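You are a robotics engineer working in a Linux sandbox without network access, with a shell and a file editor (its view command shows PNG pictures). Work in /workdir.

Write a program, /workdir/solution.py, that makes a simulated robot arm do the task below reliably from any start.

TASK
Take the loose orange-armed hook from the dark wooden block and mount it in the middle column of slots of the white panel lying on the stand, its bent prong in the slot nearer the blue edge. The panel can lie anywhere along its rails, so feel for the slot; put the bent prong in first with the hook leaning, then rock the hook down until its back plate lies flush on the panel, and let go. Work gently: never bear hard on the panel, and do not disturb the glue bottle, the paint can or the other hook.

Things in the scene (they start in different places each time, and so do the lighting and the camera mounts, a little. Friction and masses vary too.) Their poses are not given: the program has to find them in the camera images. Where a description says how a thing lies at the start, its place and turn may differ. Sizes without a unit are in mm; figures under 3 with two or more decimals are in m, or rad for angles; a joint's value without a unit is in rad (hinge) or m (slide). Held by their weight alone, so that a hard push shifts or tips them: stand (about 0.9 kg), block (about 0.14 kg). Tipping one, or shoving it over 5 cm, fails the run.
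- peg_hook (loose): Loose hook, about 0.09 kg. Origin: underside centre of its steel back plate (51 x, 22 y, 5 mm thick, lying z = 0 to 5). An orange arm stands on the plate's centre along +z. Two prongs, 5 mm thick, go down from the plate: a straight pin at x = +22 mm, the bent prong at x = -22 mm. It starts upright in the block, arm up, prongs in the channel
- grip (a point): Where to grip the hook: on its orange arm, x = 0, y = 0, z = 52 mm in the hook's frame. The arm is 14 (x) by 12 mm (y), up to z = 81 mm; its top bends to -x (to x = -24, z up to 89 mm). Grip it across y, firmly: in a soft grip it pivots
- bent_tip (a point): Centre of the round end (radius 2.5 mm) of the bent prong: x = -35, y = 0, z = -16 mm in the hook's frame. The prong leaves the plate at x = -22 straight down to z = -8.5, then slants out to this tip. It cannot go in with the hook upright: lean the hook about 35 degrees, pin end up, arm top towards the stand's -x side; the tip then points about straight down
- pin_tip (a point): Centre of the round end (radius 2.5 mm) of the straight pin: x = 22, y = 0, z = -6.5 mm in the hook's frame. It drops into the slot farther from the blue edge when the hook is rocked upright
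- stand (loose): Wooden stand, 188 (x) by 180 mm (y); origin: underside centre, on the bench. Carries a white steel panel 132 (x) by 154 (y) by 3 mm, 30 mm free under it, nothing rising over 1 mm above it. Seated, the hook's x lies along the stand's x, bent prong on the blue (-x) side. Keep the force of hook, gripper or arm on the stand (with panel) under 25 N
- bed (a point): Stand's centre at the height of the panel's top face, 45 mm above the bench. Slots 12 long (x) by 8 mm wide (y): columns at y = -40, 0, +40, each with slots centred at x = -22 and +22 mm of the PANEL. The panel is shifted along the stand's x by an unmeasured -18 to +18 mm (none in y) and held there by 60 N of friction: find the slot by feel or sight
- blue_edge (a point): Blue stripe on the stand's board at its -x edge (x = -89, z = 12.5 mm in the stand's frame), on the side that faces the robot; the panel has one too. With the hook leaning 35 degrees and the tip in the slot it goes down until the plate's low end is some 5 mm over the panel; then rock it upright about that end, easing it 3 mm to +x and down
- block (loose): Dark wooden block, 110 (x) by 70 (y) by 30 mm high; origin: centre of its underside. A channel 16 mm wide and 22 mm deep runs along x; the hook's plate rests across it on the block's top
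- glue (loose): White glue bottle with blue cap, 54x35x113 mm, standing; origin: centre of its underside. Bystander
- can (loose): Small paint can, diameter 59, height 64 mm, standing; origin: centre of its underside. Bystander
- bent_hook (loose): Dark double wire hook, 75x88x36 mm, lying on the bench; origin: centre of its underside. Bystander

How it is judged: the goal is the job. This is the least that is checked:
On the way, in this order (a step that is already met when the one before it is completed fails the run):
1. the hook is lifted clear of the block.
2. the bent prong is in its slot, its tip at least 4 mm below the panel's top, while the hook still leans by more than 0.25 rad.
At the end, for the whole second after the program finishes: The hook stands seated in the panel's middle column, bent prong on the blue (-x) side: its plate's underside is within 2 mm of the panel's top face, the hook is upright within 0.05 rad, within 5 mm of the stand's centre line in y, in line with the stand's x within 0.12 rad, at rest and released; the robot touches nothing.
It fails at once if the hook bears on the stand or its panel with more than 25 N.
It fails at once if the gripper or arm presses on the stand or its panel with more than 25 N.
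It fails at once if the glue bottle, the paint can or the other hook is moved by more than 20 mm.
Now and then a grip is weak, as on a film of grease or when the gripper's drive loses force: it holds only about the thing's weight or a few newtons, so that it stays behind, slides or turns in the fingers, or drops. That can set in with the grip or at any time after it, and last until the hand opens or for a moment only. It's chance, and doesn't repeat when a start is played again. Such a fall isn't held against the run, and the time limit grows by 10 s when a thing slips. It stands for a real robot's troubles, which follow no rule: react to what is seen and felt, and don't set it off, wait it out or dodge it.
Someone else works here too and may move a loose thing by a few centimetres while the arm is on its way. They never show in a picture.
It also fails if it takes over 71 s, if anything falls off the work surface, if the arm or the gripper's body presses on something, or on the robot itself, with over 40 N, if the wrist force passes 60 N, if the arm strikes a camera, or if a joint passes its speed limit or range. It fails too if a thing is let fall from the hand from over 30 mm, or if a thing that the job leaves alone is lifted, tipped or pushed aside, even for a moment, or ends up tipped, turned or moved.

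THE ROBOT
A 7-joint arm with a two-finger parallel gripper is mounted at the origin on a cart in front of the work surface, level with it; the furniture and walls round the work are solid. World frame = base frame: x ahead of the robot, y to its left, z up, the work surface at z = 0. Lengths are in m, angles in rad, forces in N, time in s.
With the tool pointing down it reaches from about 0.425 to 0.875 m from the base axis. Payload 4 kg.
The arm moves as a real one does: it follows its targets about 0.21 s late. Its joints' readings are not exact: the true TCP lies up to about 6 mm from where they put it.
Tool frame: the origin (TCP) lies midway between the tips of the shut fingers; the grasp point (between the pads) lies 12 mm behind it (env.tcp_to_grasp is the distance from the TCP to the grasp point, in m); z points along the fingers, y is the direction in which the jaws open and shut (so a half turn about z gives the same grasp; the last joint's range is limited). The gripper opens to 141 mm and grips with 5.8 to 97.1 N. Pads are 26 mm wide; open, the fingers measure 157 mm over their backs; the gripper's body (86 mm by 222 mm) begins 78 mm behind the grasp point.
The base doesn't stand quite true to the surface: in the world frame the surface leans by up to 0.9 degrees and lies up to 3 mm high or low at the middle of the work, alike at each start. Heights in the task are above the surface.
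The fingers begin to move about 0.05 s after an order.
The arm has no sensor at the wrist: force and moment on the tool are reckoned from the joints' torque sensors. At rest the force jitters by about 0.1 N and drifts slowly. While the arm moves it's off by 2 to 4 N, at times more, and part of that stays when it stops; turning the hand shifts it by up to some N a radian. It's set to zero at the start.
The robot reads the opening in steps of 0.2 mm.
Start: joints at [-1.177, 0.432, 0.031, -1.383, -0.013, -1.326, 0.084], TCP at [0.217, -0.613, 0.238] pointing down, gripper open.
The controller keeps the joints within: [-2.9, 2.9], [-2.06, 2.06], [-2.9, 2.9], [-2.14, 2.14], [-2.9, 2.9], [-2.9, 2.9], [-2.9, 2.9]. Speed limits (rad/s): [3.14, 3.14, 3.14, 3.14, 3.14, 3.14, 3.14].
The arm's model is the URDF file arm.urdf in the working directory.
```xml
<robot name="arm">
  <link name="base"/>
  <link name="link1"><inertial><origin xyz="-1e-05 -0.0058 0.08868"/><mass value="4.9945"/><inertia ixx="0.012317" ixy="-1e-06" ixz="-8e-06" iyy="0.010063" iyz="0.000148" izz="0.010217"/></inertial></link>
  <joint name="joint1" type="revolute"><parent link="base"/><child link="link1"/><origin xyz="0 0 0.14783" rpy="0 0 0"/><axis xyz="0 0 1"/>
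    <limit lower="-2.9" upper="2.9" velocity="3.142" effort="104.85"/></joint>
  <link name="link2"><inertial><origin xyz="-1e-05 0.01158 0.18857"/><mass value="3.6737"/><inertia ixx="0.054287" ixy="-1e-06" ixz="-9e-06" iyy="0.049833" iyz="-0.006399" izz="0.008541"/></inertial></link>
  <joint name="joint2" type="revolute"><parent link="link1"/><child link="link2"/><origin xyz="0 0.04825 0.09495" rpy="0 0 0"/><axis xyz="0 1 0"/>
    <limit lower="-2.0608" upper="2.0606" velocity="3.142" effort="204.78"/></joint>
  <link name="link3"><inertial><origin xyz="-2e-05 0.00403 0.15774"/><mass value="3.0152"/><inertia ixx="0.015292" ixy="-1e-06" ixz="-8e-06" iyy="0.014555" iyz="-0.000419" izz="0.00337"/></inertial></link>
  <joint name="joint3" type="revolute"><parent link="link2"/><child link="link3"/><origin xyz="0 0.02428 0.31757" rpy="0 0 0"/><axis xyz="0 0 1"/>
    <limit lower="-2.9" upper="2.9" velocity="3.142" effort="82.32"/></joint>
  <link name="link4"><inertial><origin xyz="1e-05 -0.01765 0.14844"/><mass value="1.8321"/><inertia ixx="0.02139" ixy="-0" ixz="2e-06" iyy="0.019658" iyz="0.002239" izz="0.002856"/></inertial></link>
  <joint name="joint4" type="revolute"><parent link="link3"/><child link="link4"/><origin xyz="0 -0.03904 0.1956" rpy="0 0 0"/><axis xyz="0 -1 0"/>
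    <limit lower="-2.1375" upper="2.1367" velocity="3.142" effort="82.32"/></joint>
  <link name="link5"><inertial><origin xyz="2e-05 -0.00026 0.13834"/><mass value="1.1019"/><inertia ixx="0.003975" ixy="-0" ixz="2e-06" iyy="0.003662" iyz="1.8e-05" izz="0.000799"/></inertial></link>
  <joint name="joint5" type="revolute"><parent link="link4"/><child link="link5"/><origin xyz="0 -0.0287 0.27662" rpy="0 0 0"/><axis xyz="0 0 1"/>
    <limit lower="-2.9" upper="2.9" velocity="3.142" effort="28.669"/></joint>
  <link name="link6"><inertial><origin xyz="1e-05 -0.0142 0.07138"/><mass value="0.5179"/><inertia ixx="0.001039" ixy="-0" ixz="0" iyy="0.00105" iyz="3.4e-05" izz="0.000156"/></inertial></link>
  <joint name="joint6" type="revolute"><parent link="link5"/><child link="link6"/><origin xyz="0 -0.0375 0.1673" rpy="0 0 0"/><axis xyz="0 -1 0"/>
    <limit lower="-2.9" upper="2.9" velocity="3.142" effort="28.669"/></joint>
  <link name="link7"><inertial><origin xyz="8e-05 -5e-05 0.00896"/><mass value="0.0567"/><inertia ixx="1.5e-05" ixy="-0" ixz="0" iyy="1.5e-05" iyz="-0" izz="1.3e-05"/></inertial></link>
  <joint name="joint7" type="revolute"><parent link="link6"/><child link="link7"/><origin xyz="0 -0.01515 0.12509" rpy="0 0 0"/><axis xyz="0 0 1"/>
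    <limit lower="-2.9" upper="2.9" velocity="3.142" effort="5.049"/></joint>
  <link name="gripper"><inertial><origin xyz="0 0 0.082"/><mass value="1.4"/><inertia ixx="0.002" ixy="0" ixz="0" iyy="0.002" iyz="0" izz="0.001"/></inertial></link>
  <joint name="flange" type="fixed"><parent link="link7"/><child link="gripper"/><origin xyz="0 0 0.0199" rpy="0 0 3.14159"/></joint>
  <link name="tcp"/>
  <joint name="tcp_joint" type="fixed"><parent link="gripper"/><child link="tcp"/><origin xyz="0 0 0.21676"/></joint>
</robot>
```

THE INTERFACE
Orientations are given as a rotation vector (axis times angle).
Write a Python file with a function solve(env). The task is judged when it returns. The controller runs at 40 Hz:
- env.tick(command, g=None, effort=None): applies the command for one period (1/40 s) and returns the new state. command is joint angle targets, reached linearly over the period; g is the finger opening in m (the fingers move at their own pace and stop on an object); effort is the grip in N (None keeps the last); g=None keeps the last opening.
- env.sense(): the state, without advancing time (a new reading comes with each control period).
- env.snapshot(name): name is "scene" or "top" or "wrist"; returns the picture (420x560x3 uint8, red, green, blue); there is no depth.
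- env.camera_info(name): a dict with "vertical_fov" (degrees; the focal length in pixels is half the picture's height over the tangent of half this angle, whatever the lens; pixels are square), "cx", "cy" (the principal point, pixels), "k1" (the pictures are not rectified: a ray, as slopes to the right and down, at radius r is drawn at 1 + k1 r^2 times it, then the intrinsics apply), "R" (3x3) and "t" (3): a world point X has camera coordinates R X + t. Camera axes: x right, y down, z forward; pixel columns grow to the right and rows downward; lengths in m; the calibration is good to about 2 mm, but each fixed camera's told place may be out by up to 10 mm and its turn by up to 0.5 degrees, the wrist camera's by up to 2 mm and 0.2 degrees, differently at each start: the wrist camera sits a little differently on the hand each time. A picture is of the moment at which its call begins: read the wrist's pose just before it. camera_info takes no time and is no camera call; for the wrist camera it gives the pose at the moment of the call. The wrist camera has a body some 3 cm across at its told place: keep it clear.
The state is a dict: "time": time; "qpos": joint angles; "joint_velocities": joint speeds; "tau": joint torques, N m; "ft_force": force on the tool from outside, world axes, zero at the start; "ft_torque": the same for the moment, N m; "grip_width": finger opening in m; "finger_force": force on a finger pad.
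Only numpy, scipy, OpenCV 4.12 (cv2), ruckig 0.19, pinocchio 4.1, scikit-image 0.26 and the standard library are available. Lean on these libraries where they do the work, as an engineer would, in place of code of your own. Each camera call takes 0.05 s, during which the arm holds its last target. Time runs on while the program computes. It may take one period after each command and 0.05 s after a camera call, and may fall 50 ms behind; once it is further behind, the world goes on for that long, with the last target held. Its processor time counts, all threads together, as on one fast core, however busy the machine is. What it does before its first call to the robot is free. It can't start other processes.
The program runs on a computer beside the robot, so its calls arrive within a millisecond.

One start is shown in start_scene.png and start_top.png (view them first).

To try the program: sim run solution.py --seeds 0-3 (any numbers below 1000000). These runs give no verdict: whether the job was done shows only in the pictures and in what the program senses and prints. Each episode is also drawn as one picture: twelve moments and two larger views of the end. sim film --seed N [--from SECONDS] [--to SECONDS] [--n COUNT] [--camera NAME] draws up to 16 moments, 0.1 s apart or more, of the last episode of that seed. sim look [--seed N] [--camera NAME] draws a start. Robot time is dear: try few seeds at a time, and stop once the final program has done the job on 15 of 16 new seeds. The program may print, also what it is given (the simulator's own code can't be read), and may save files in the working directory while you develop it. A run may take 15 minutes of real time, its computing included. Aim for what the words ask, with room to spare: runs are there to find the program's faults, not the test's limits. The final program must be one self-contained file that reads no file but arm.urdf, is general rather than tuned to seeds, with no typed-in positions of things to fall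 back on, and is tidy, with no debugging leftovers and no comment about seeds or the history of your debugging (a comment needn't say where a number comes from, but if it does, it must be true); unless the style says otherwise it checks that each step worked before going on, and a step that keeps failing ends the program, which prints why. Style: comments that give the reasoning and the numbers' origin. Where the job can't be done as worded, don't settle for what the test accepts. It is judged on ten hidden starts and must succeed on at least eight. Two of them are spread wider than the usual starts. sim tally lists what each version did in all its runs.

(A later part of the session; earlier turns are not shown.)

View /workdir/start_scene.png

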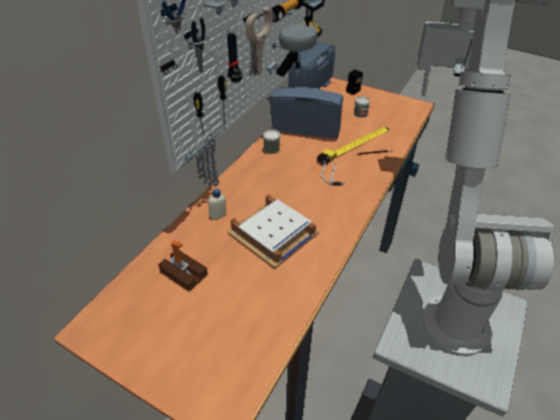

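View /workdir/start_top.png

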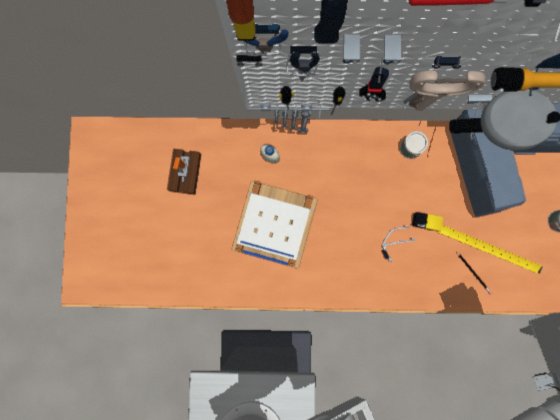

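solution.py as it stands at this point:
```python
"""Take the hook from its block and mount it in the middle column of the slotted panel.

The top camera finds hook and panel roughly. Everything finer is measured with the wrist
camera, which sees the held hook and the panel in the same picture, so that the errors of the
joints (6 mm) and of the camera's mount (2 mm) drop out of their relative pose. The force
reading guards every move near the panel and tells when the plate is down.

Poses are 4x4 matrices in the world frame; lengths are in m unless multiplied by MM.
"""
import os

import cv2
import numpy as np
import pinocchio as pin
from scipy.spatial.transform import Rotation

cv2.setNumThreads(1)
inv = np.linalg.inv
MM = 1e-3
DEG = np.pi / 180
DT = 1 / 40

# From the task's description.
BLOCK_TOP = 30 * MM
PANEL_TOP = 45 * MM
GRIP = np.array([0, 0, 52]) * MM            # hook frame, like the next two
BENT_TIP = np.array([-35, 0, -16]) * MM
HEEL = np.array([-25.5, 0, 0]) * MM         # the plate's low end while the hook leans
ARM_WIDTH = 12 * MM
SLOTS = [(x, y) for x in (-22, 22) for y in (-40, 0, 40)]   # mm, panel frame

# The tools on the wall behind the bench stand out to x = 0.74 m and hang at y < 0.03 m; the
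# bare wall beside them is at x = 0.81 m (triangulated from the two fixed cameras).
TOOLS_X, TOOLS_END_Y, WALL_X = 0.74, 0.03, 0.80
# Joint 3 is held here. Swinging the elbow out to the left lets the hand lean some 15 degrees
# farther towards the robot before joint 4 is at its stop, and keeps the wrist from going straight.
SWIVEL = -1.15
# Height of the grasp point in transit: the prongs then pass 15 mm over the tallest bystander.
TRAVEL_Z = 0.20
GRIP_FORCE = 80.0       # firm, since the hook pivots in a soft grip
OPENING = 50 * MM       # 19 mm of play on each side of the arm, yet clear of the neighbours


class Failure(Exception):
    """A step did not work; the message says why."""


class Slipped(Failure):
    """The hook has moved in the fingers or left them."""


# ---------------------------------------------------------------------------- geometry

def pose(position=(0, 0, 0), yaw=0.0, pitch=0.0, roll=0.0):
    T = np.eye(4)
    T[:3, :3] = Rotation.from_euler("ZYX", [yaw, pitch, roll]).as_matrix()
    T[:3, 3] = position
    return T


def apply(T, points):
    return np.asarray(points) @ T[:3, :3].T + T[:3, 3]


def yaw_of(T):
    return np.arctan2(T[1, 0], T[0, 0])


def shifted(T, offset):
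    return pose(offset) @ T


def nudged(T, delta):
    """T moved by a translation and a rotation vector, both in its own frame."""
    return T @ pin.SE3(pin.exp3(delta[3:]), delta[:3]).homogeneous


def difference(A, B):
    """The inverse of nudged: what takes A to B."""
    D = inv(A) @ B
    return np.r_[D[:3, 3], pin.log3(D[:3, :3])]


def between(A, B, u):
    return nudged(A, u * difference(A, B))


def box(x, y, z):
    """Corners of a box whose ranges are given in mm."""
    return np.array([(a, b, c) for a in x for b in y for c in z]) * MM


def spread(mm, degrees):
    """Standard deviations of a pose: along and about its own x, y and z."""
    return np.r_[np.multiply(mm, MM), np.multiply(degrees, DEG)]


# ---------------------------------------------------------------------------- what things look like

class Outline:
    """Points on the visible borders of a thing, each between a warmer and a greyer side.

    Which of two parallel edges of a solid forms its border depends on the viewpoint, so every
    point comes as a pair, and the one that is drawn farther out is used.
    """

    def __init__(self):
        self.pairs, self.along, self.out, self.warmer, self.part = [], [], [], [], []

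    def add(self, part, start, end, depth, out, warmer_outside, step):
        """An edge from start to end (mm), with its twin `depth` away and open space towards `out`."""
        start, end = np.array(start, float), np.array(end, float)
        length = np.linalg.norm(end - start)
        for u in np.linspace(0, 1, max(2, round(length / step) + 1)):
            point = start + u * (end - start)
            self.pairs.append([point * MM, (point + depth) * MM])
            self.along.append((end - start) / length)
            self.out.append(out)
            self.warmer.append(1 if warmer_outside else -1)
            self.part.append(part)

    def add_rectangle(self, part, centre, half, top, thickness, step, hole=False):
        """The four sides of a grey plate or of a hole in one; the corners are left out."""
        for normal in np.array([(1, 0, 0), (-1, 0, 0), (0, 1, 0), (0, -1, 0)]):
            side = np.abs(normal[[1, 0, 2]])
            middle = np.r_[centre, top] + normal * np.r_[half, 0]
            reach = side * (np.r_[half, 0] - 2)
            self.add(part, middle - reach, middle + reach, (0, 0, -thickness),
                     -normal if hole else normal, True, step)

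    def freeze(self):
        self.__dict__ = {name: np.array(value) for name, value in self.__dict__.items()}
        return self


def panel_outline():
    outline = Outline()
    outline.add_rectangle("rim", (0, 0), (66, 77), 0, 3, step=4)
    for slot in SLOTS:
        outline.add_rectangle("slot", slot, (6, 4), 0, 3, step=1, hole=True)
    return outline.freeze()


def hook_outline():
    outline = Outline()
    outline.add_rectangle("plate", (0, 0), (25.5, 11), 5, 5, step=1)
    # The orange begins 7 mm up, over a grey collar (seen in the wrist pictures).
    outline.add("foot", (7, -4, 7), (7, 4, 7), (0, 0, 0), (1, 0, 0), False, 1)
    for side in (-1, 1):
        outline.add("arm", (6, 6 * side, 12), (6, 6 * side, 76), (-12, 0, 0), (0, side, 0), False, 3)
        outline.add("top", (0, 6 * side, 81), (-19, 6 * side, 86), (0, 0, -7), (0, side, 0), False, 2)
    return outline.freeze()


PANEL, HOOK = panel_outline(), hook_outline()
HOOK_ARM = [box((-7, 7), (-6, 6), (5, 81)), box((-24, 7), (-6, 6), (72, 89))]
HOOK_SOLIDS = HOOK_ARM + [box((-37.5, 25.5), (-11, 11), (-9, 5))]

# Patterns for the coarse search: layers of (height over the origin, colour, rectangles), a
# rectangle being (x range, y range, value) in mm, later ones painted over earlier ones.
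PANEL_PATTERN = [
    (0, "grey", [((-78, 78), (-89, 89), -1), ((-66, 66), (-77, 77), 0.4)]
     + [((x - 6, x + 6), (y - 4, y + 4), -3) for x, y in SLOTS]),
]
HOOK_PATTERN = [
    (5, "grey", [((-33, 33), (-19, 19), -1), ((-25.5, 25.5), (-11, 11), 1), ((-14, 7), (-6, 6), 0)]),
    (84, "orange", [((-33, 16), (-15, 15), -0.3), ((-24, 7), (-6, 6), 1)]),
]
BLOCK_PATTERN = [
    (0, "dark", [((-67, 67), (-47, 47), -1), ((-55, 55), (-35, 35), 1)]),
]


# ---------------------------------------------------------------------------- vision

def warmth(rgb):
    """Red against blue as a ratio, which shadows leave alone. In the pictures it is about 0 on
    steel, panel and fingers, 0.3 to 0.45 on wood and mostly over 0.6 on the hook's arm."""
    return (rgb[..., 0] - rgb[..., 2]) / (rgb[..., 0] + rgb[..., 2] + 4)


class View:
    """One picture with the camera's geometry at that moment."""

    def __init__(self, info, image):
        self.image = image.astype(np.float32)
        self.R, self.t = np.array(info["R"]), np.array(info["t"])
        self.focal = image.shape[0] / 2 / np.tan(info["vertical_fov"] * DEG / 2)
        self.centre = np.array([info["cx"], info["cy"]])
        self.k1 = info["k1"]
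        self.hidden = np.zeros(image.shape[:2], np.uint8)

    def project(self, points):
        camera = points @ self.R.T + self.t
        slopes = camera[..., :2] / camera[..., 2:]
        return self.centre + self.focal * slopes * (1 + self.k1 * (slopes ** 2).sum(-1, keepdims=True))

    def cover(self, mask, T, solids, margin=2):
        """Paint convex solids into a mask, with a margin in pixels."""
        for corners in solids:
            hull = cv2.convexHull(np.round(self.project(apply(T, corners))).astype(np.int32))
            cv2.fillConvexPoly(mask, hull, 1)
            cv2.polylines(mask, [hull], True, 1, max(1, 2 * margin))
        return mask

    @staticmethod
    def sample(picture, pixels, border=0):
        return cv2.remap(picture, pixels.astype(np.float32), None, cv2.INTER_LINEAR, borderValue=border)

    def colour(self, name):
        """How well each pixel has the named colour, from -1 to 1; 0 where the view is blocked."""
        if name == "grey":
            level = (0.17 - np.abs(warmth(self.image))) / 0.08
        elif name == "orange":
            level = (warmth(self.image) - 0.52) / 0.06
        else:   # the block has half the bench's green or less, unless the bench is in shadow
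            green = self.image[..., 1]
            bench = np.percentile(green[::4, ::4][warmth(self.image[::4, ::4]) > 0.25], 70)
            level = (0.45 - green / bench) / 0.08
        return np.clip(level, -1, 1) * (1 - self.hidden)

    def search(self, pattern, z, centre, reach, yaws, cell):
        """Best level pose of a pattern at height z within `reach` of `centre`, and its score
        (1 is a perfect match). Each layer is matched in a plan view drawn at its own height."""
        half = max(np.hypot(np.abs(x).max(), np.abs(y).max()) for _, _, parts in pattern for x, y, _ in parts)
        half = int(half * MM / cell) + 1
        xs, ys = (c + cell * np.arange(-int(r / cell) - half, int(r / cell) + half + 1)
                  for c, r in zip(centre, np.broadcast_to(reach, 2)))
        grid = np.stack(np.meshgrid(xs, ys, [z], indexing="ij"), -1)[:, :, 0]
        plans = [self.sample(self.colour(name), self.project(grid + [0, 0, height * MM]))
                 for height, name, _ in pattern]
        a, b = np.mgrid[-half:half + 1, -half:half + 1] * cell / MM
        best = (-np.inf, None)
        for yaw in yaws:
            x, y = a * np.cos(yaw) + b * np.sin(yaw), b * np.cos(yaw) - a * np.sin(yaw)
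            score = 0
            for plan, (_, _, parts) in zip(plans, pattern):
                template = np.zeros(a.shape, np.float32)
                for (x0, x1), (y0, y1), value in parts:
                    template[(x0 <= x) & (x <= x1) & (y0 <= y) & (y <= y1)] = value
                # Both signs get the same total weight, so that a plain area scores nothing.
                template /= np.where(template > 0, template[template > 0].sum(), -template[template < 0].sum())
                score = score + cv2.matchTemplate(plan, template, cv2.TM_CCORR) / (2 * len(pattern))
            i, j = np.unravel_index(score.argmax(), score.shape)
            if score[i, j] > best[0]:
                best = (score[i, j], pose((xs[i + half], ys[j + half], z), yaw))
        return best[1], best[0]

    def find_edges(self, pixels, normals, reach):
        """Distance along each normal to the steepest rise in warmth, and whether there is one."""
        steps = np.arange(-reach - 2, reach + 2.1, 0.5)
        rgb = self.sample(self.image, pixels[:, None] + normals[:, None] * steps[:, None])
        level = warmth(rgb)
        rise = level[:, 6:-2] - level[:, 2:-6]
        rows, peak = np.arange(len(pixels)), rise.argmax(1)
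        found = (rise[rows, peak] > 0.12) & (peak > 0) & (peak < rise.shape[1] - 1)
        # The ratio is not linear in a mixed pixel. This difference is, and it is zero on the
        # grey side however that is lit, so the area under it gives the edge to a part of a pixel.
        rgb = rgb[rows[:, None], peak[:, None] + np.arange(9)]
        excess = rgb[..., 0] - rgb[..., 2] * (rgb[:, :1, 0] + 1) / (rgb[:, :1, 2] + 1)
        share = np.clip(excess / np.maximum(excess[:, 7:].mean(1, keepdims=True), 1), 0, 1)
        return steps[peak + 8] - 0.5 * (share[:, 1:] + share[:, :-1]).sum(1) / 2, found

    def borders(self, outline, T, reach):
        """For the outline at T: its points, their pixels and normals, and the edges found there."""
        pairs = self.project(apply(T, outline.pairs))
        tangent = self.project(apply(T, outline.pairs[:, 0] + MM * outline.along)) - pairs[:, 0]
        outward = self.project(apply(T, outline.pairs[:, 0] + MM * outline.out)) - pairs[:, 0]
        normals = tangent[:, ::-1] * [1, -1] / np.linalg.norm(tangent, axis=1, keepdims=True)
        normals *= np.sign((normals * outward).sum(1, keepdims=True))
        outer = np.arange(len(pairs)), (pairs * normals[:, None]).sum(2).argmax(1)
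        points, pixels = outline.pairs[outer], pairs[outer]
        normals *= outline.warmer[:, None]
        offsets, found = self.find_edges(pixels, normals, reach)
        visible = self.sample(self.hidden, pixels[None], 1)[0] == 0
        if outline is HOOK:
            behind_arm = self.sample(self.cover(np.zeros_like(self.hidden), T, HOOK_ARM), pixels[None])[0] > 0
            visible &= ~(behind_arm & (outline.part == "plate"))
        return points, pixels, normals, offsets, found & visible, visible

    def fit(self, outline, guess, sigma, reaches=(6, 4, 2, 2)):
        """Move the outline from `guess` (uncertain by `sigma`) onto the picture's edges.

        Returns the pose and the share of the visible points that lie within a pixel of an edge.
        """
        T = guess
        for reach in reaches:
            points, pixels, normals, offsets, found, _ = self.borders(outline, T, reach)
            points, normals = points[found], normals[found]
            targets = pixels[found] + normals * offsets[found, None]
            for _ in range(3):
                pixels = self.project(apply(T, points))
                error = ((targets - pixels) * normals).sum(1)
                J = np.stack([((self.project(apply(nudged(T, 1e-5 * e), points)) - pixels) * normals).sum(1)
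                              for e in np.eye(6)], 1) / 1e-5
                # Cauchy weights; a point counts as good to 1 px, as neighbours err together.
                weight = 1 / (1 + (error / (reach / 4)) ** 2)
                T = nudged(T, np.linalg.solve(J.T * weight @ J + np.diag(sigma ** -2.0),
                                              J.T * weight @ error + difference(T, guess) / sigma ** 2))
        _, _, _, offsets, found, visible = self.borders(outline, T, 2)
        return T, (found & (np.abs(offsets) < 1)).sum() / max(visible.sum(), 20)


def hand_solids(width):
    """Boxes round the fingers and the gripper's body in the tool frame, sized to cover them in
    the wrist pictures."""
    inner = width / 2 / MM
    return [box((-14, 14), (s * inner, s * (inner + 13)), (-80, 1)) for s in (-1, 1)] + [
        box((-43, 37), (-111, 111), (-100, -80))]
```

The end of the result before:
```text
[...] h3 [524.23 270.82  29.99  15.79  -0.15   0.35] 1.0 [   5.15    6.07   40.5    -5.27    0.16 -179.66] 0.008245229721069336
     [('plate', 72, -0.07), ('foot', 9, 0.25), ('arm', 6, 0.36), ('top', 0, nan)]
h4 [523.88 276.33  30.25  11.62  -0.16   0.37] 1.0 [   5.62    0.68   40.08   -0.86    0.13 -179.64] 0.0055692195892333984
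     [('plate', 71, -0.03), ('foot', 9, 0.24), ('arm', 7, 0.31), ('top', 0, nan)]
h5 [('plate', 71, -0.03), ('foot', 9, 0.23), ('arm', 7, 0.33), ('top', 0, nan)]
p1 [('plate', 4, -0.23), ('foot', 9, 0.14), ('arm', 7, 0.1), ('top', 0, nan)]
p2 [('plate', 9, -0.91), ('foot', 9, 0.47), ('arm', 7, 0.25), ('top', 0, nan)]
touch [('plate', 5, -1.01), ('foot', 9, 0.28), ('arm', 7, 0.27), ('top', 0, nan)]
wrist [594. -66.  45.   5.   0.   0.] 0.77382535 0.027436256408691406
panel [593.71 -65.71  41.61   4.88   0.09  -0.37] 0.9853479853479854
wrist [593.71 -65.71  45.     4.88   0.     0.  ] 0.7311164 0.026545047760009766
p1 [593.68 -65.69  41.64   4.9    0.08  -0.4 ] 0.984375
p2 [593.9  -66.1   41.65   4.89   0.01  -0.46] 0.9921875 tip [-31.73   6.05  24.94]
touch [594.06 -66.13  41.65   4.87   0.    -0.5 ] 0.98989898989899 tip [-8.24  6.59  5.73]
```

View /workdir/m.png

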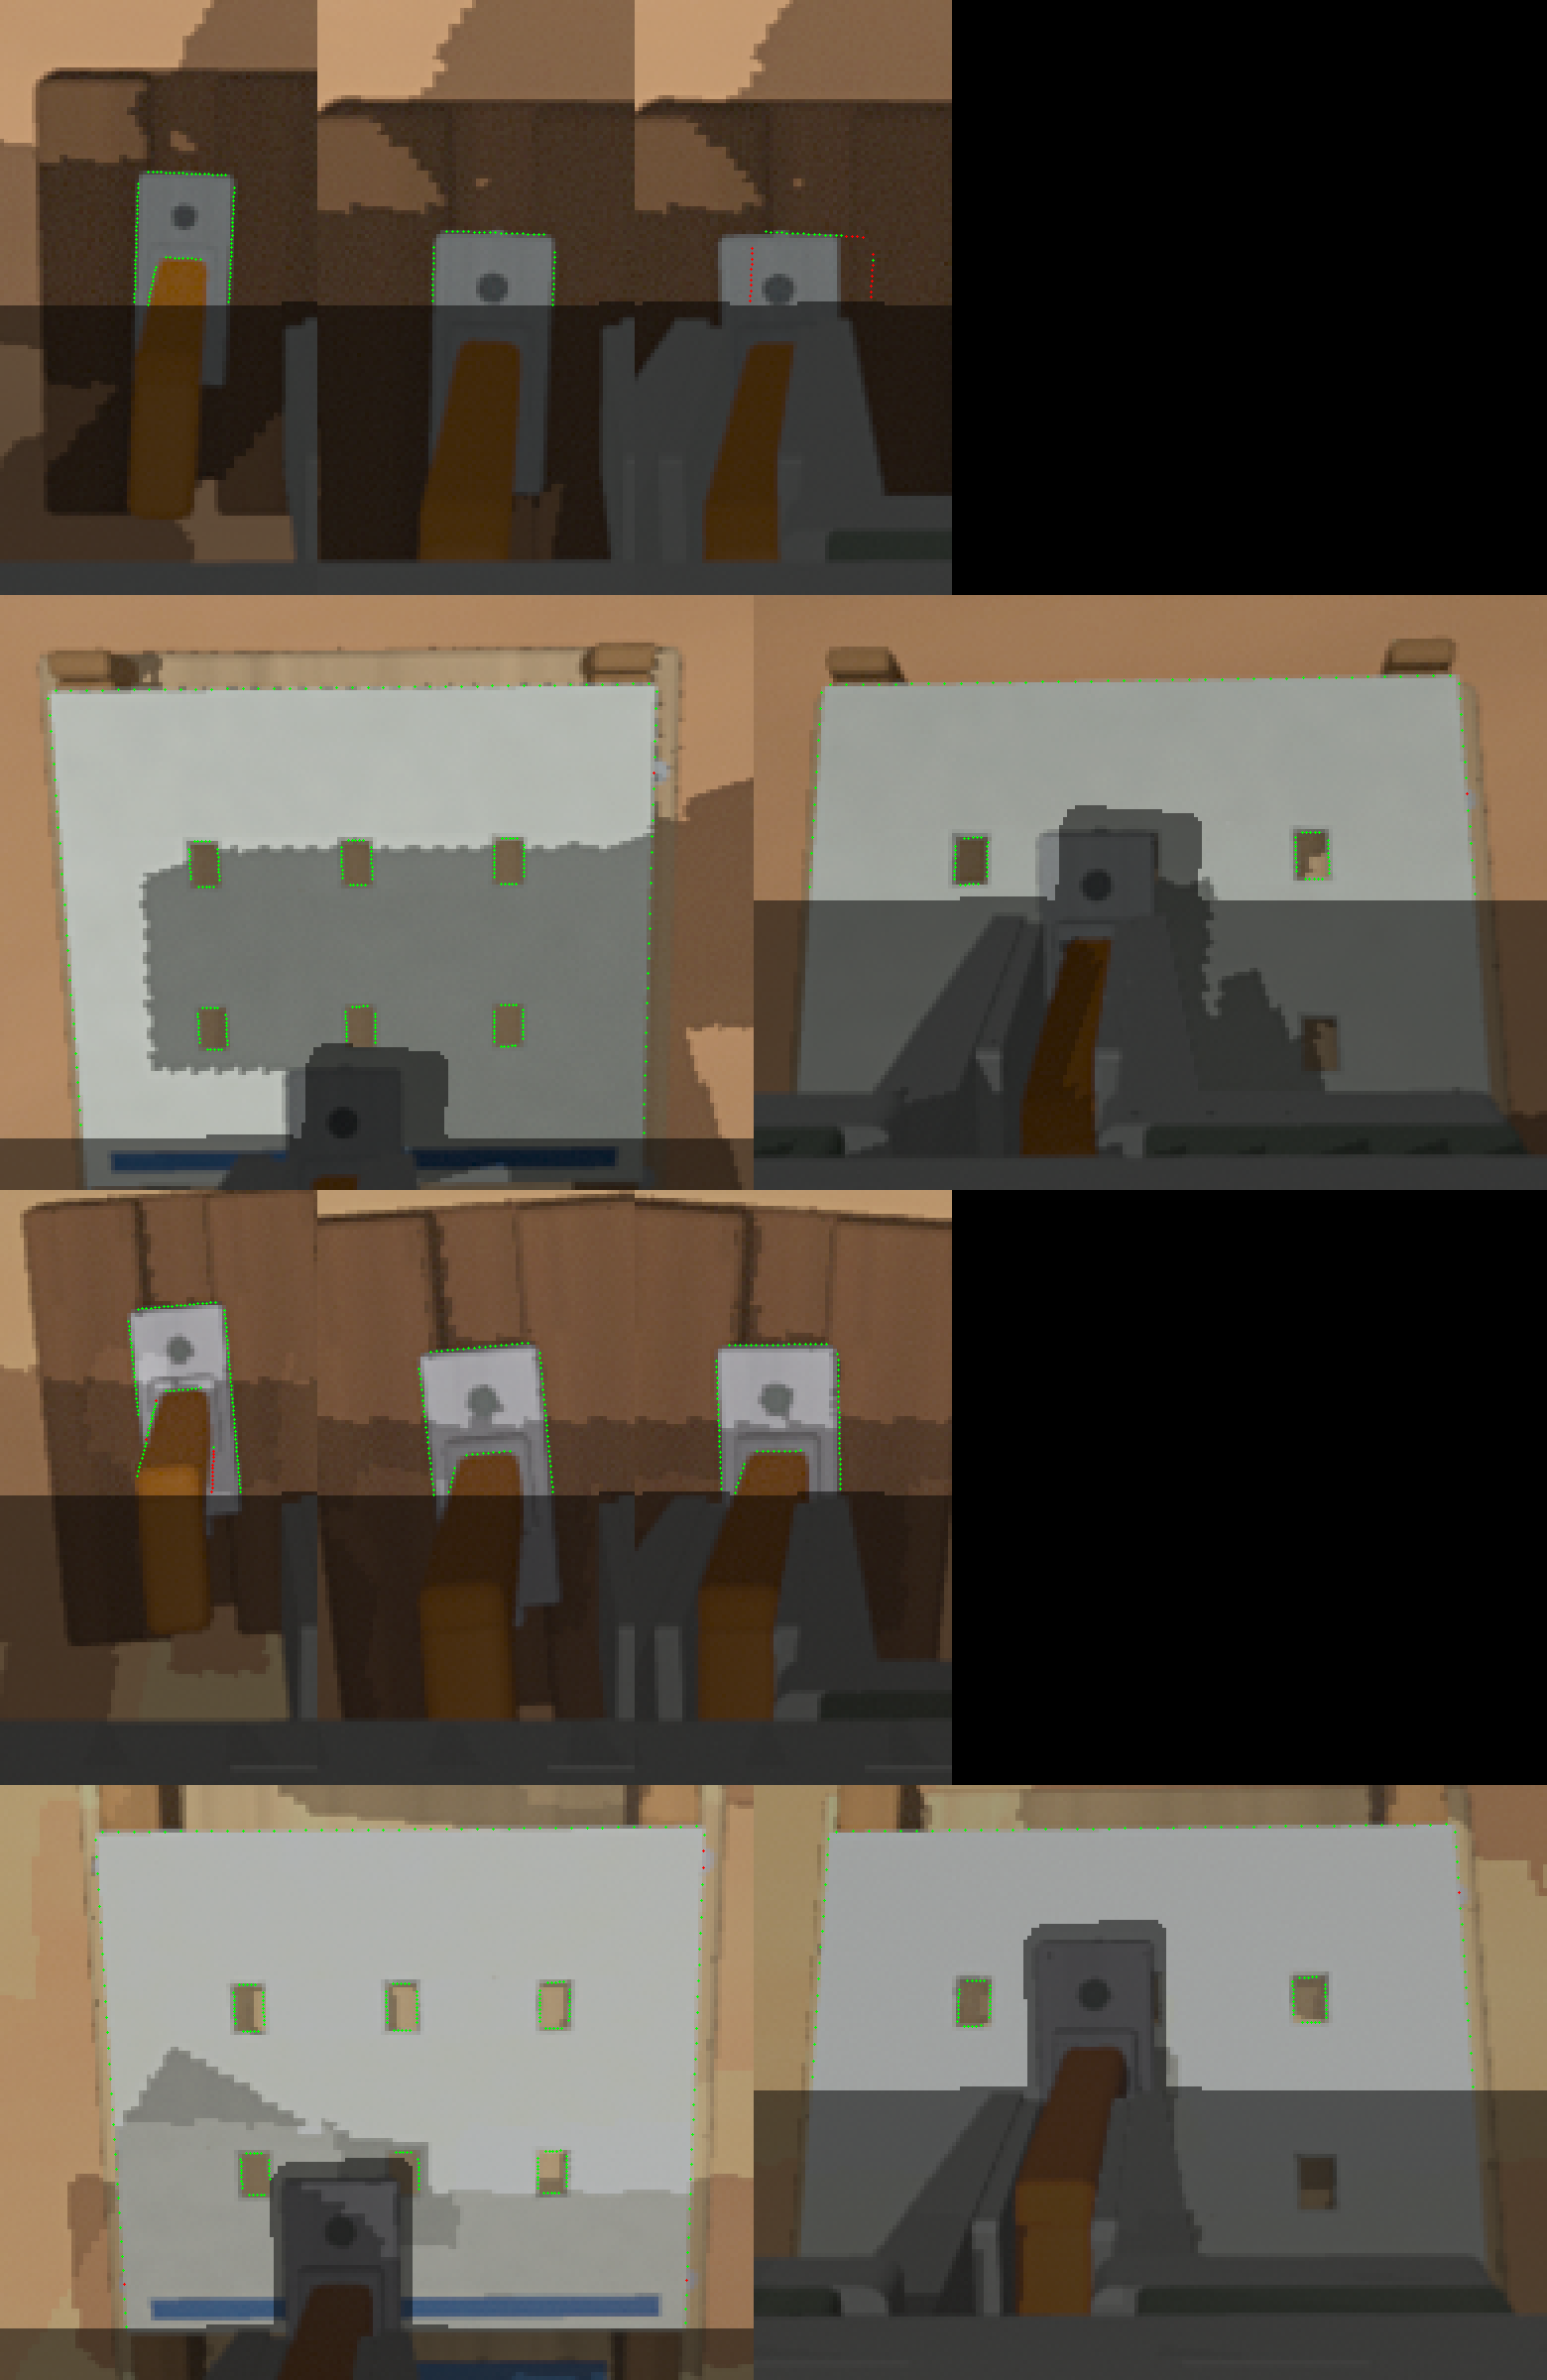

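```bash
cd /workdir; python3 - <<'E'
s=open('solution.py').read()
s=s.replace("box((-43, 37), (-111, 111), (-100, -80))]","box((-43, 23), (-111, 111), (-90, -89))]")
s+='''

# ---------------------------------------------------------------------------- the arm

class Kinematics:
    FREE = [0, 1, 3, 4, 5, 6]                       # all joints but the swivel
    LIMITS = np.array([2.9, 2.06, 2.9, 2.14, 2.9, 2.9, 2.9]) - 0.02
    WORKING = np.array([0.8, 0.8, SWIVEL, -1.6, 0.9, -1.1, -0.6])   # picks the branch: elbow up, left
    # Spheres (tool frame, radius) that could meet the wall: camera, wrist, the body's corners.
    HULL = [((0.071, 0.016, -0.197), 0.02), ((0, 0, -0.362), 0.075)] + [
        (corner, 0) for corner in box((-43, 43), (-111, 111), (-200, -90))]

    def __init__(self):
        here = os.path.join(os.path.dirname(os.path.abspath(__file__)), "arm.urdf")
        self.model = pin.buildModelFromUrdf(here if os.path.exists(here) else "arm.urdf")
        self.data = self.model.createData()
        self.tcp = self.model.getFrameId("tcp")

    def forward(self, q):
        pin.framesForwardKinematics(self.model, self.data, q)
        return self.data.oMf[self.tcp].homogeneous

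    def inverse(self, T, start=WORKING, swivel=SWIVEL):
        """Damped Newton steps from `start`, regardless of the joints' limits; None if they fail."""
        q = start.copy()
        q[2] = swivel
        for _ in range(60):
            error = difference(self.forward(q), T)
            if np.linalg.norm(error) < 1e-5:
                return q
            J = pin.computeFrameJacobian(self.model, self.data, q, self.tcp, pin.LOCAL)[:, self.FREE]
            step = np.linalg.solve(J.T @ J + 1e-5 * np.eye(6), J.T @ error)
            q[self.FREE] += step * min(1, 0.3 / np.abs(step).max())
        return None

    def reach_margin(self, T):
        """Room to the nearest joint limit, as a length: near its stop, the elbow (which is the
        joint that runs out) moves the wrist by 0.41 m per radian."""
        q = self.inverse(T)
        return -1.0 if q is None else 0.41 * (self.LIMITS - np.abs(q)).min()

    def wall_margin(self, T):
        margins = []
        for centre, radius in self.HULL:
            x, y, _ = apply(T, centre)
            margins.append((TOOLS_X if y - radius < TOOLS_END_Y else WALL_X) - x - radius)
        return min(margins)

    def off_the_wall(self, T):
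        """T, drawn back if need be so that the hand stays 15 mm from the wall."""
        return shifted(T, (min(0, self.wall_margin(T) - 15 * MM), 0, 0))


class Arm:
    def __init__(self, env, kinematics):
        self.env, self.kin = env, kinematics
        self.state = env.sense()
        self.q = np.array(self.state["qpos"])       # the last target
        self.forces = [np.array(self.state["ft_force"])]
        self.holding = False

    @property
    def tool(self):
        return self.kin.forward(np.array(self.state["qpos"]))

    @property
    def target(self):
        return self.kin.forward(self.q)

    def force(self, readings):
        return np.mean(self.forces[-readings:], 0)

    def tick(self, q, **gripper):
        self.q = q
        self.state = self.env.tick(q, **gripper)
        self.forces.append(np.array(self.state["ft_force"]))
        if self.holding and self.state["grip_width"] < ARM_WIDTH / 2:
            self.holding = False
            raise Slipped("the hook left the fingers")

    def wait(self, seconds):
        for _ in range(round(seconds / DT)):
            self.tick(self.q)

    def settle(self):
        """Let the arm catch up with its target, which it follows 0.21 s late."""
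        self.wait(0.35)

    def set_fingers(self, opening):
        """Move the fingers and wait until they have stopped."""
        self.tick(self.q, g=opening, effort=GRIP_FORCE)
        widths = [np.inf] * 6
        while abs(widths[-6] - self.state["grip_width"]) > 0.3 * MM:
            self.tick(self.q)
            widths.append(self.state["grip_width"])

    def look(self, camera="wrist"):
        self.state = self.env.sense()
        view = View(self.env.camera_info(camera), self.env.snapshot(camera))
        if camera == "wrist":
            view.cover(view.hidden, self.tool, hand_solids(self.state["grip_width"]), margin=0)
        return view

    def joint_path(self, goal, carried, shares):
        """Targets that take the frame `carried` (given in the tool's) straight to `goal`."""
        start, back, path = self.target @ carried, inv(carried), [self.q]
        for u in shares:
            q = self.kin.inverse(between(start, goal, u) @ back, path[-1], self.q[2] + u * (SWIVEL - self.q[2]))
            if q is None or (np.abs(q) > self.kin.LIMITS).any():
                raise Failure(f"the way to {np.round(goal[:3, 3], 3)} is out of the arm's reach")
            path.append(q)
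        return np.array(path[1:])

    def move(self, goal, carried=np.eye(4), speed=0.25, turn=0.6, stop=None):
        """A straight minimum-jerk move at the given mean speeds (m/s, rad/s).

        `stop` is asked after each period; if it says yes the arm halts and False is returned.
        """
        delta = difference(self.target @ carried, goal)
        coarse = np.vstack([self.q, self.joint_path(goal, carried, np.linspace(0, 1, 17)[1:])])
        # The peak speed is 1.9 times the mean, so 1 rad/s keeps the joints to 60 % of their limit.
        joint_time = 16 * np.abs(np.diff(coarse, axis=0)).max() / 1.0
        length = np.linalg.norm(delta[:3])
        seconds = max(length / speed, np.linalg.norm(delta[3:]) / turn, joint_time, 0.3 + 2 * np.sqrt(length))
        u = np.linspace(0, 1, int(seconds / DT) + 2)[1:]
        return self.run(self.joint_path(goal, carried, u ** 3 * (10 - 15 * u + 6 * u ** 2)), stop)

    def creep(self, goal, carried, speed, stop, turn=0.2):
        """A slow move at a steady speed, in which the joints do not stick and the force reads evenly."""
        delta = difference(self.target @ carried, goal)
        seconds = max(np.linalg.norm(delta[:3]) / speed, np.linalg.norm(delta[3:]) / turn)
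        return self.run(self.joint_path(goal, carried, np.linspace(0, 1, int(seconds / DT) + 2)[1:]), stop)

    def run(self, path, stop):
        # With a stop condition, the watch goes on while the arm catches up.
        for q in list(path) + [path[-1]] * (12 if stop else 0):
            self.tick(q)
            if stop and stop():
                self.tick(np.array(self.state["qpos"]))     # give up the target's lead at once
                return False
        return True

    def feels(self, newtons, along=None):
        """A stop condition: the force has changed by so much from now, in any or in one direction."""
        zero = self.force(6)
        if along is None:
            return lambda: np.linalg.norm(self.force(2) - zero) > newtons
        return lambda: (self.force(2) - zero) @ along > newtons


# ---------------------------------------------------------------------------- the job

UP = np.array([0.0, 0.0, 1.0])
FULL_LEAN, LEAST_LEAN = 35 * DEG, 24 * DEG
# The prong's way into the slot, in mm in the panel's frame, worked out from the sizes of prong
# and slot to leave about 2 mm on either side: the tip enters just short of the slot's centre,
# slides down along the prong's slant until the heel is 5 mm up, and the hook rocks about the heel.
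ENTRY_X = -22.7
HEEL_IN = (-28.5, 5)
ROCKING = [(20 * DEG, (-27.2, 4)), (10 * DEG, (-26, 3.7)), (0, (-25.2, 3))]
TOUCH_X = -9            # solid sheet between the two slots, 7 mm from the nearer one
TIP_RADIUS = 2.5 * MM


def leaning(lean, point, x, z):
    """The hook's pose in the panel's frame with its `point` at x, z (mm) in the middle column."""
    return pose((x * MM, 0, z * MM), pitch=-lean) @ pose(-point)


class Job:
    def __init__(self, env, kinematics):
        self.kin = kinematics
        self.arm = Arm(env, kinematics)
        self.tcp_to_grasp = env.tcp_to_grasp
        self.hook = self.panel = None       # last known poses
        self.in_hand = None                 # the hook's pose in the tool frame
        self.foot_offset = None             # px; see check_grip

    # ---- finding things

    def survey(self):
        """Rough poses from the top camera, searched over the bench within the arm's reach."""
        view = self.arm.look("top")
        centre, reach = (0.58, 0), (0.22, 0.5)
        self.hook, score = view.search(HOOK_PATTERN, BLOCK_TOP, centre, reach, np.arange(-180, 180, 10) * DEG, 2.5 * MM)
        if score < 0.35:
            raise Failure("the top camera does not see the hook")
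        self.panel, score = view.search(PANEL_PATTERN, PANEL_TOP, centre, reach, np.arange(-70, 71, 5) * DEG, 3 * MM)
        if score < 0.4:
            raise Failure("the top camera does not see the panel")

    def sight_hook(self, reach):
        """Look for the standing hook within `reach` of where it was; True if it is found."""
        view = self.arm.look()
        yaws = yaw_of(self.hook) + np.arange(-40, 41, 5) * DEG
        rough, _ = view.search(HOOK_PATTERN, self.hook[2, 3], self.hook[:2, 3], reach, yaws, MM)
        hook, share = view.fit(HOOK, rough, spread((5, 5, 3), (0.7, 0.7, 8)))
        trace("hook", hook, share, view, HOOK)
        if share > 0.55:
            self.hook = hook
        return share > 0.55

    def sight_panel(self, search=False):
        """Measure the panel, past the held hook if there is one; True if it is found."""
        view = self.arm.look()
        if self.arm.holding:
            self.check_grip(view)
            view.cover(view.hidden, self.held, HOOK_SOLIDS)
        guess, sigma = self.panel, spread((3, 3, 2), (0.4, 0.4, 1))
        if search:
            yaws = yaw_of(guess) + np.arange(-30, 31, 2.5) * DEG
            guess, _ = view.search(PANEL_PATTERN, PANEL_TOP, guess[:2, 3], 0.08, yaws, 2 * MM)
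            sigma = spread((5, 5, 5), (1, 1, 5))
        panel, share = view.fit(PANEL, guess, sigma)
        trace("panel", panel, share, view, PANEL)
        if share > 0.7:
            self.panel = panel
        return share > 0.7

    # ---- the grip

    @property
    def held(self):
        return self.arm.tool @ self.in_hand

    def grasp(self, tilt):
        """The tool's pose in the hook's frame; a positive tilt leans the hand to the pin's side."""
        return pose(GRIP, pitch=tilt, roll=np.pi) @ pose((0, 0, self.tcp_to_grasp))

    def choose_tilt(self):
        """One tilt of the hand on the hook must serve the whole job: leaning away from the robot
        nears the wall, leaning towards it uses up the elbow's range once the hook leans too."""
        def merit(tilt):
            grasp = self.grasp(tilt)
            pick, seat = self.hook @ grasp, self.panel @ grasp
            needed = min(self.kin.wall_margin(pick), self.kin.wall_margin(seat), self.kin.reach_margin(pick))
            # Leaning less can make up for a want of reach, so that counts a third as much.
            wanted = self.kin.reach_margin(self.panel @ leaning(FULL_LEAN, HEEL, *HEEL_IN) @ grasp)
            return 3 * min(needed, 20 * MM) + min(wanted, 30 * MM) - 0.005 * abs(tilt)
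        return max(np.arange(-20, 21, 2.5) * DEG, key=merit)

    def foot_of_arm(self, view):
        """How far (px) the foot of the orange arm is from where in_hand puts it; None if unseen."""
        _, pixels, normals, _, _, _ = view.borders(HOOK, self.held, 2)
        foot = HOOK.part == "foot"
        offsets, found = view.find_edges(pixels[foot], normals[foot], 5)
        return np.median(offsets[found]) if found.sum() >= 3 else None

    def check_grip(self, view):
        """The foot of the arm shows against the plate whatever lies behind. It moves by 1 px for
        each degree that the hook turns and each 3 mm that it slides; light shifts it by 0.3 px."""
        offset = self.foot_of_arm(view)
        trace("foot", None, (offset, self.foot_offset), view, None)
        if offset is None or abs(offset - self.foot_offset) > 0.8:
            raise Slipped("the hook moved in the fingers")

    def pick(self):
        """Grip the standing hook and lift it clear."""
        arm = self.arm
        grasp = self.grasp(self.choose_tilt())
        trace("tilt", self.hook @ grasp, (self.kin.wall_margin(self.hook @ grasp), self.kin.wall_margin(self.panel @ grasp)), None, None)
        arm.tick(arm.q, g=OPENING)
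        over = shifted(self.hook @ grasp, (-0.03, 0, TRAVEL_Z - self.hook[2, 3] - GRIP[2]))
        arm.move(self.kin.off_the_wall(over), speed=0.35)
        arm.settle()
        if not self.sight_hook(0.08):
            raise Failure("the wrist camera does not see the hook")
        grasp = self.grasp(self.choose_tilt())

        # Look again before each approach, and hold off until the hook is where the hand expects
        # it. At 55 mm the fingertips are still above the hook's top.
        for height, tolerance in ((55 * MM, 5 * MM), (0, 1.5 * MM)):
            for _ in range(4):
                if not arm.move(shifted(self.hook @ grasp, height * UP), speed=0.15, stop=arm.feels(15)):
                    raise Failure("the hand met something on its way to the hook")
                if not self.sight_hook(0.06):
                    raise Failure("lost sight of the hook")
                off = difference(shifted(self.hook @ grasp, height * UP), arm.tool)
                if np.linalg.norm(off[:2]) < tolerance:
                    break
                if np.linalg.norm(off[:2]) > 10 * MM and not height:
                    raise Failure("the hook was moved")

        arm.set_fingers(0)
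        if abs(arm.state["grip_width"] - ARM_WIDTH) > 1.5 * MM:
            raise Failure(f"the fingers closed to {arm.state['grip_width'] / MM:.1f} mm, not on the arm")
        # The pads centre the hook and square it to the hand; its height and lean stay as they were.
        seen = inv(arm.tool) @ self.hook
        guess = inv(grasp)
        guess[[0, 2], 3] = seen[[0, 2], 3]
        guess = nudged(guess, np.r_[0, 0, 0, 0, difference(guess, seen)[4], 0])
        view = arm.look()
        self.hook, share = view.fit(HOOK, arm.tool @ guess, spread((2, 2, 0.3), (0.2, 0.2, 0.5)))
        self.in_hand = inv(arm.tool) @ self.hook
        trace("inhand", self.in_hand, share, view, None)
        self.foot_offset = self.foot_of_arm(view)
        if share < 0.5 or self.foot_offset is None:
            raise Failure("the hook does not sit in the fingers as it should")
        arm.holding = True

        # 25 mm takes the bent prong (18.5 mm long) out of the channel.
        arm.move(shifted(self.hook, 25 * MM * UP), self.in_hand, speed=0.04)
        arm.settle()
        self.check_grip(arm.look())

    # ---- mounting

    def carry(self):
        """Bring the hook over the stand, 60 mm short so that it hides no slot, and find the panel."""
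        arm = self.arm
        height = TRAVEL_Z - GRIP[2]
        arm.move(shifted(self.held, (height - self.held[2, 3]) * UP), self.in_hand, speed=0.15)
        for _ in range(2):
            over = self.panel @ pose((-0.06, 0, height - PANEL_TOP))
            arm.move(self.kin.off_the_wall(over @ inv(self.in_hand)))
            arm.settle()
            if self.sight_panel(search=True):
                return
        raise Failure("the wrist camera does not see the panel")

    def choose_lean(self):
        """The full lean, or as much of it as the elbow allows."""
        for lean in np.arange(FULL_LEAN, LEAST_LEAN - 1e-6, -DEG):
            if self.kin.reach_margin(self.panel @ leaning(lean, HEEL, *HEEL_IN) @ inv(self.in_hand)) > 3 * MM:
                return lean
        raise Failure("the arm cannot lean the hook far enough where the stand is")

    def touch_panel(self, lean):
        """Feel the panel with the tip. One picture leaves the hook's distance from the camera
        open by some 3 mm; the height of the touch fixes it."""
        arm = self.arm
        for _ in range(3):
            arm.move(self.panel @ leaning(lean, BENT_TIP, TOUCH_X, 13), self.in_hand, speed=0.1, turn=0.4)
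            arm.settle()
            before = self.panel
            if self.sight_panel() and np.linalg.norm(difference(before, self.panel)[:3]) < 3 * MM:
                break
            self.carry()
        else:
            raise Failure("the panel does not stay in place")
        if arm.creep(self.panel @ leaning(lean, BENT_TIP, TOUCH_X, -4), self.in_hand, 5 * MM, arm.feels(2.5, UP)):
            raise Failure("the tip did not meet the panel")
        tip = apply(self.held, BENT_TIP)
        sight = apply(self.held, (20 * MM, 0, 0)) - apply(arm.tool, Kinematics.HULL[0][0])
        # By 2.5 N the arm has given way by some 0.3 mm.
        gap = apply(inv(self.panel), tip)[2] - TIP_RADIUS + 0.3 * MM
        trace("touch", None, gap * 1e3, None, None)
        if abs(gap) > 7 * MM:
            raise Failure("the tip met something well off the panel's height")
        self.in_hand = inv(arm.tool) @ shifted(self.held, -gap * sight / sight[2])
        arm.move(self.panel @ leaning(lean, BENT_TIP, TOUCH_X, 8), self.in_hand)

    def enter_slot(self, lean):
        """Lower the tip into the slot; if it lands on the sheet, try round about."""
        arm = self.arm
        for dx, dy in ((0, 0), (0, 0), (0, 2), (0, -2), (3, 0), (-3, 0)):
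            aim = pose((dx * MM, dy * MM, 0))
            arm.move(self.panel @ aim @ leaning(lean, BENT_TIP, ENTRY_X, 8), self.in_hand)
            arm.settle()
            if not self.sight_panel():
                raise Failure("lost sight of the panel")
            if arm.creep(self.panel @ aim @ leaning(lean, BENT_TIP, ENTRY_X, -2), self.in_hand, 6 * MM, arm.feels(4, UP)):
                self.in_hand = self.in_hand @ inv(leaning(lean, BENT_TIP, 0, 0)) @ inv(aim) @ leaning(lean, BENT_TIP, 0, 0)
                return
            arm.move(shifted(self.held, 6 * MM * UP), self.in_hand)
        raise Failure("the tip does not find the slot")

    def ease_to(self, goal, free):
        """Take the hook, its prong in the slot, to `goal` (panel frame), giving way to what it meets.

        `free` is the force read before the prong went in. Turning the hand shifts the reading
        by up to 5 N over the whole rock, hence one limit for this step and a wider one for all.
        """
        arm = self.arm
        for _ in range(5):
            zero, step_limit = arm.force(6), arm.feels(6)
            if arm.creep(self.panel @ goal, self.in_hand, 7 * MM,
                         lambda: step_limit() or np.linalg.norm(arm.force(2) - free) > 13):
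                return
            push = arm.force(2) - zero
            trace("push", None, push, None, None)
            give = 1.2 * MM * push / np.linalg.norm(push)
            self.in_hand = inv(arm.tool) @ shifted(self.held, -give)
            arm.move(shifted(self.held, 2 * give), self.in_hand)
            arm.settle()
        raise Failure("the prong jams in the slot")

    def mount(self):
        arm = self.arm
        lean = self.choose_lean()
        trace("lean", None, lean / DEG, None, None)
        self.touch_panel(lean)
        self.enter_slot(lean)
        free = arm.force(6)
        for lean, heel in [(lean, HEEL_IN)] + ROCKING:
            self.ease_to(leaning(lean, HEEL, *heel), free)
            self.sight_panel()
            trace("rock", inv(self.panel) @ self.held @ pose(HEEL), arm.force(3) - free, None, None)
        if arm.creep(self.panel @ pose((0, 0, -4 * MM)), self.in_hand, 4 * MM, arm.feels(4, UP)):
            raise Failure("the plate did not meet the panel")
        trace("seat", inv(self.panel) @ self.held, 0, None, None)

    def let_go(self):
        arm = self.arm
        self.hook, arm.holding = self.held, False
        arm.settle()
        arm.set_fingers(OPENING)
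        arm.move(self.kin.off_the_wall(shifted(arm.target, 60 * MM * UP)), speed=0.1)
        arm.settle()

    def seated(self):
        self.sight_panel()
        view = self.arm.look()
        hook, share = view.fit(HOOK, self.panel, spread((3, 3, 1), (2, 2, 3)))
        trace("final", inv(self.panel) @ hook, share, view, None)
        return True

    def run(self):
        self.survey()
        self.pick()
        self.carry()
        self.mount()
        self.let_go()
        self.seated()


def trace(*a):
    pass


def solve(env):
    try:
        Job(env, Kinematics()).run()
    except Failure as reason:
        print(f"Stopped: {reason}.")
'''
open('solution.py','w').write(s)
E
cat > dev/wrap.py <<'E'

# ---- dev harness
import pickle,time as _t
np.set_printoptions(precision=2,suppress=True,linewidth=200)
_E={}
def trace(tag,T,val,view=None,o=None):
    s='' if T is None else np.r_[T[:3,3]*1e3,Rotation.from_matrix(T[:3,:3]).as_euler('ZYX',degrees=True)]
    try:val=np.round(np.array(val,float),3)
    except Exception:pass
    if tag!='foot' or not abs(val[0]-val[1])<.35:print('%.1f'%_E['e'].sense()['time'],tag,s,val)
class _Env:
    def __init__(s,e):s.e=e;s.log=[];s.pics=[];s.tcp_to_grasp=e.tcp_to_grasp;s.sense=e.sense;s.camera_info=e.camera_info;s.ff=0
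    def tick(s,q,**k):
        st=s.e.tick(q,**k);s.log.append((q,st))
        if abs(st['finger_force']-s.ff)>30:print('%.2f'%st['time'],'finger',round(st['finger_force'],1),st['grip_width']);s.ff=st['finger_force']
        return st
    def snapshot(s,n):
        c=s.e.camera_info(n);st=s.e.sense();im=s.e.snapshot(n);s.pics.append(('%.1f'%st['time'],n,c,st,im));return im
_solve=solve
def solve(env):
    e=_Env(env);_E['e']=env
    try:_solve(e)
    finally:
        k=int(abs(e.pics[0][2]['t'][0])*1e6);print('log',k);pickle.dump((e.log,e.pics),open(f'dev/r_{k}.pkl','wb'))
E
cat solution.py dev/wrap.py > devsol.py; sim run devsol.py --seeds 0-2
```

```text
seed 0: ran (27.71 s, 0.13 s of it while the program computed)
  peaks (forces smoothed over 0.04 s; joint_speed as a share of its limit): {'wrist_N': 4.39, 'joint_speed': 0.56}
  printed:
    0.1 tilt [ 638.5  -107.5    70.54    0.     -5.    180.  ] [0.03 0.16]
    2.6 hook [ 627.16 -113.02   31.43    6.01   -0.55   -0.46] 0.988
    3.8 hook [ 627.57 -113.14   31.26    5.91   -0.41   -0.33] 0.959
    4.9 hook [ 627.66 -113.2    31.49    5.98   -0.32   -0.28] 0.96
    5.31 finger 80.1 0.011592
    5.5 inhand [  -0.      0.22   40.31   -0.15   -0.07 -179.97] 1.0
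    9.5 panel [563.69 248.15  43.48 -16.69  -0.03  -0.37] 0.993
    9.5 lean  35.0
    11.4 panel [563.38 247.71  44.02 -16.54  -0.04  -0.36] 0.992
    13.6 touch  0.849
    15.0 foot  [0.69 0.31]
    15.0 panel [563.47 247.82  44.07 -16.53   0.    -0.38] 0.994
    19.1 foot  [0.69 0.31]
    19.1 panel [563.63 247.82  43.63 -16.54  -0.13  -0.47] 0.995
    19.1 rock [-28.7    0.     5.5   -0.04 -34.86   0.09] [ 0.14 -0.83 -0.19]
    20.8 panel [563.54 247.7   43.41 -16.61  -0.24  -0.53] 0.995
    20.8 rock [-25.1   -1.47   5.51  -0.4  -20.09   0.31] [0.57 0.41 1.43]
    22.0 panel [563.43 247.79  43.02 -16.62  -0.28  -0.52] 0.995
    22.0 rock [-23.44  -1.81   4.19  -0.6  -10.2    0.08] [0.17 1.65 3.19]
    23.2 panel [563.56 247.86  42.91 -16.64  -0.26  -0.52] 0.995
    23.2 rock [-22.3   -1.61   3.06  -0.27  -0.36   0.09] [-0.73  1.58  4.27]
    24.1 seat [-0.18  0.52  1.47 -0.   -0.02 -0.02] 0.0
    24.56 finger 0.0 0.012512
    26.3 panel [563.83 247.92  43.96 -16.63  -0.26  -0.41] 0.799
    26.4 final [-0.33  0.88 -0.18 -2.67 -0.85  0.3 ] 0.43
    log 71145
seed 1: ran (28.65 s, 0.12 s of it while the program computed)
  peaks (forces smoothed over 0.04 s; joint_speed as a share of its limit): {'wrist_N': 4.22, 'joint_speed': 0.58}
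  printed:
    0.1 tilt [570.  117.5  70.5   0.    0.  180. ] [0.13 0.05]
    3.4 hook [574.38 101.7   30.64  -1.88  -0.75  -0.48] 1.0
    4.6 hook [574.56 101.53  30.09  -2.06  -0.49  -0.43] 0.936
    5.8 hook [574.58 101.58  29.61  -1.86  -0.34  -0.41] 0.94
    6.12 finger 80.1 0.011592
    6.3 inhand [  -0.56   -1.56   40.89   -0.01   -0.13 -180.  ] 1.0
    10.0 foot  [0.24 0.65]
    10.1 panel [ 597.7  -158.91   44.49   15.38    0.43   -0.32] 0.934
    10.1 lean  35.0
    12.0 panel [ 597.2  -159.3    43.46   15.39    0.46   -0.29] 0.984
    14.7 touch  -0.07
    16.1 panel [ 597.21 -159.17   43.13   15.37    0.42   -0.29] 0.994
    20.2 panel [ 597.39 -158.96   42.79   15.36    0.38   -0.38] 0.995
    20.2 rock [-28.61  -0.01   5.38  -0.06 -34.95   0.13] [ 0.47 -1.36 -0.2 ]
    21.9 panel [ 597.58 -159.2    43.52   15.39    0.36   -0.4 ] 1.0
    21.9 rock [-26.99   1.21   3.26   0.12 -20.19   0.06] [ 2.99 -0.64 -0.31]
    23.1 panel [ 597.87 -159.18   43.98   15.37    0.35   -0.43] 1.0
    23.1 rock [-25.8    0.52   3.18   0.03 -10.24   0.05] [ 3.56  1.04 -0.53]
    24.4 foot  [0.21 0.65]
    24.4 panel [ 598.16 -159.14   44.19   15.38    0.36   -0.32] 0.995
    24.4 rock [-25.4    0.13   2.68   0.01  -0.23  -0.1 ] [ 4.33  0.81 -2.05]
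    25.1 seat [-0.2  -0.39  1.45  0.01  0.03 -0.12] 0.0
    25.55 finger 0.0 0.012512
    27.3 panel [ 598.07 -159.13   44.78   15.37    0.35   -0.26] 0.814
    27.4 final [-0.27 -0.03 -0.23 -1.79 -0.6   0.35] 0.45
    log 74021
seed 2: ran (28.46 s, 0.08 s of it while the program computed)
  peaks (forces smoothed over 0.04 s; joint_speed as a share of its limit): {'wrist_N': 5.13, 'joint_speed': 0.58}; upsets: ['stand was moved 19 mm at 9.7 s']
  printed:
    0.1 tilt [512.5 -70.   70.5 -10.    0.  180. ] [0.14 0.07]
    2.8 hook [498.7  -76.66  32.02 -14.36  -0.61  -0.75] 0.861
    4.0 hook [498.74 -76.27  31.69 -14.12  -0.53  -0.63] 0.819
    5.1 hook [498.7  -76.07  31.11 -14.51  -0.25  -0.32] 0.857
    5.8 hook [498.65 -76.01  30.98 -14.41  -0.26  -0.38] 0.865
    6.21 finger 80.1 0.011592
    6.4 inhand [   0.06    0.27   40.48   -0.05    0.04 -179.96] 1.0
    10.2 panel [653.4  183.87  42.7  -14.21  -0.12  -0.52] 0.983
    10.2 lean  35.0
    12.1 panel [653.46 183.42  42.97 -14.18  -0.11  -0.62] 0.992
    14.4 touch  0.633
    15.8 foot  [0.83 0.47]
    15.8 panel [653.6  183.5   43.03 -14.28  -0.1   -0.76] 0.994
    19.9 foot  [0.84 0.47]
    19.9 panel [653.67 183.57  42.79 -14.32  -0.28  -0.89] 1.0
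    19.9 rock [-28.47  -0.14   5.48  -0.05 -34.82   0.17] [-0.12  0.72  0.17]
    21.6 panel [653.4  183.79  42.31 -14.27  -0.23  -0.9 ] 0.995
    21.6 rock [-24.76  -2.18   4.81  -0.37 -20.3    0.1 ] [ 0.91  2.4  -1.04]
    22.8 panel [653.32 183.78  42.09 -14.21  -0.31  -0.85] 0.995
    22.8 rock [-23.8   -2.09   3.98  -0.68 -10.17   0.08] [ 1.09  0.11 -0.86]
    24.0 panel [653.35 184.08  41.99 -14.17  -0.25  -0.8 ] 0.995
    24.0 rock [-24.05  -1.55   3.08  -0.14  -0.32  -0.07] [-0.05 -0.5   0.7 ]
    24.9 seat [ 0.14  0.06  1.36  0.02  0.   -0.03] 0.0
    25.36 finger 0.0 0.012512
    27.1 panel [653.49 183.85  42.57 -14.12  -0.2   -0.8 ] 0.786
    27.2 final [-0.18  0.54 -0.21 -4.3  -1.59  0.47] 0.422
    log 66185
seed 0 drawn, picture: /workdir/pics/film_7_0.png
seed 1 drawn, picture: /workdir/pics/film_7_1.png
seed 2 drawn, picture: /workdir/pics/film_7_2.png
3 run
```

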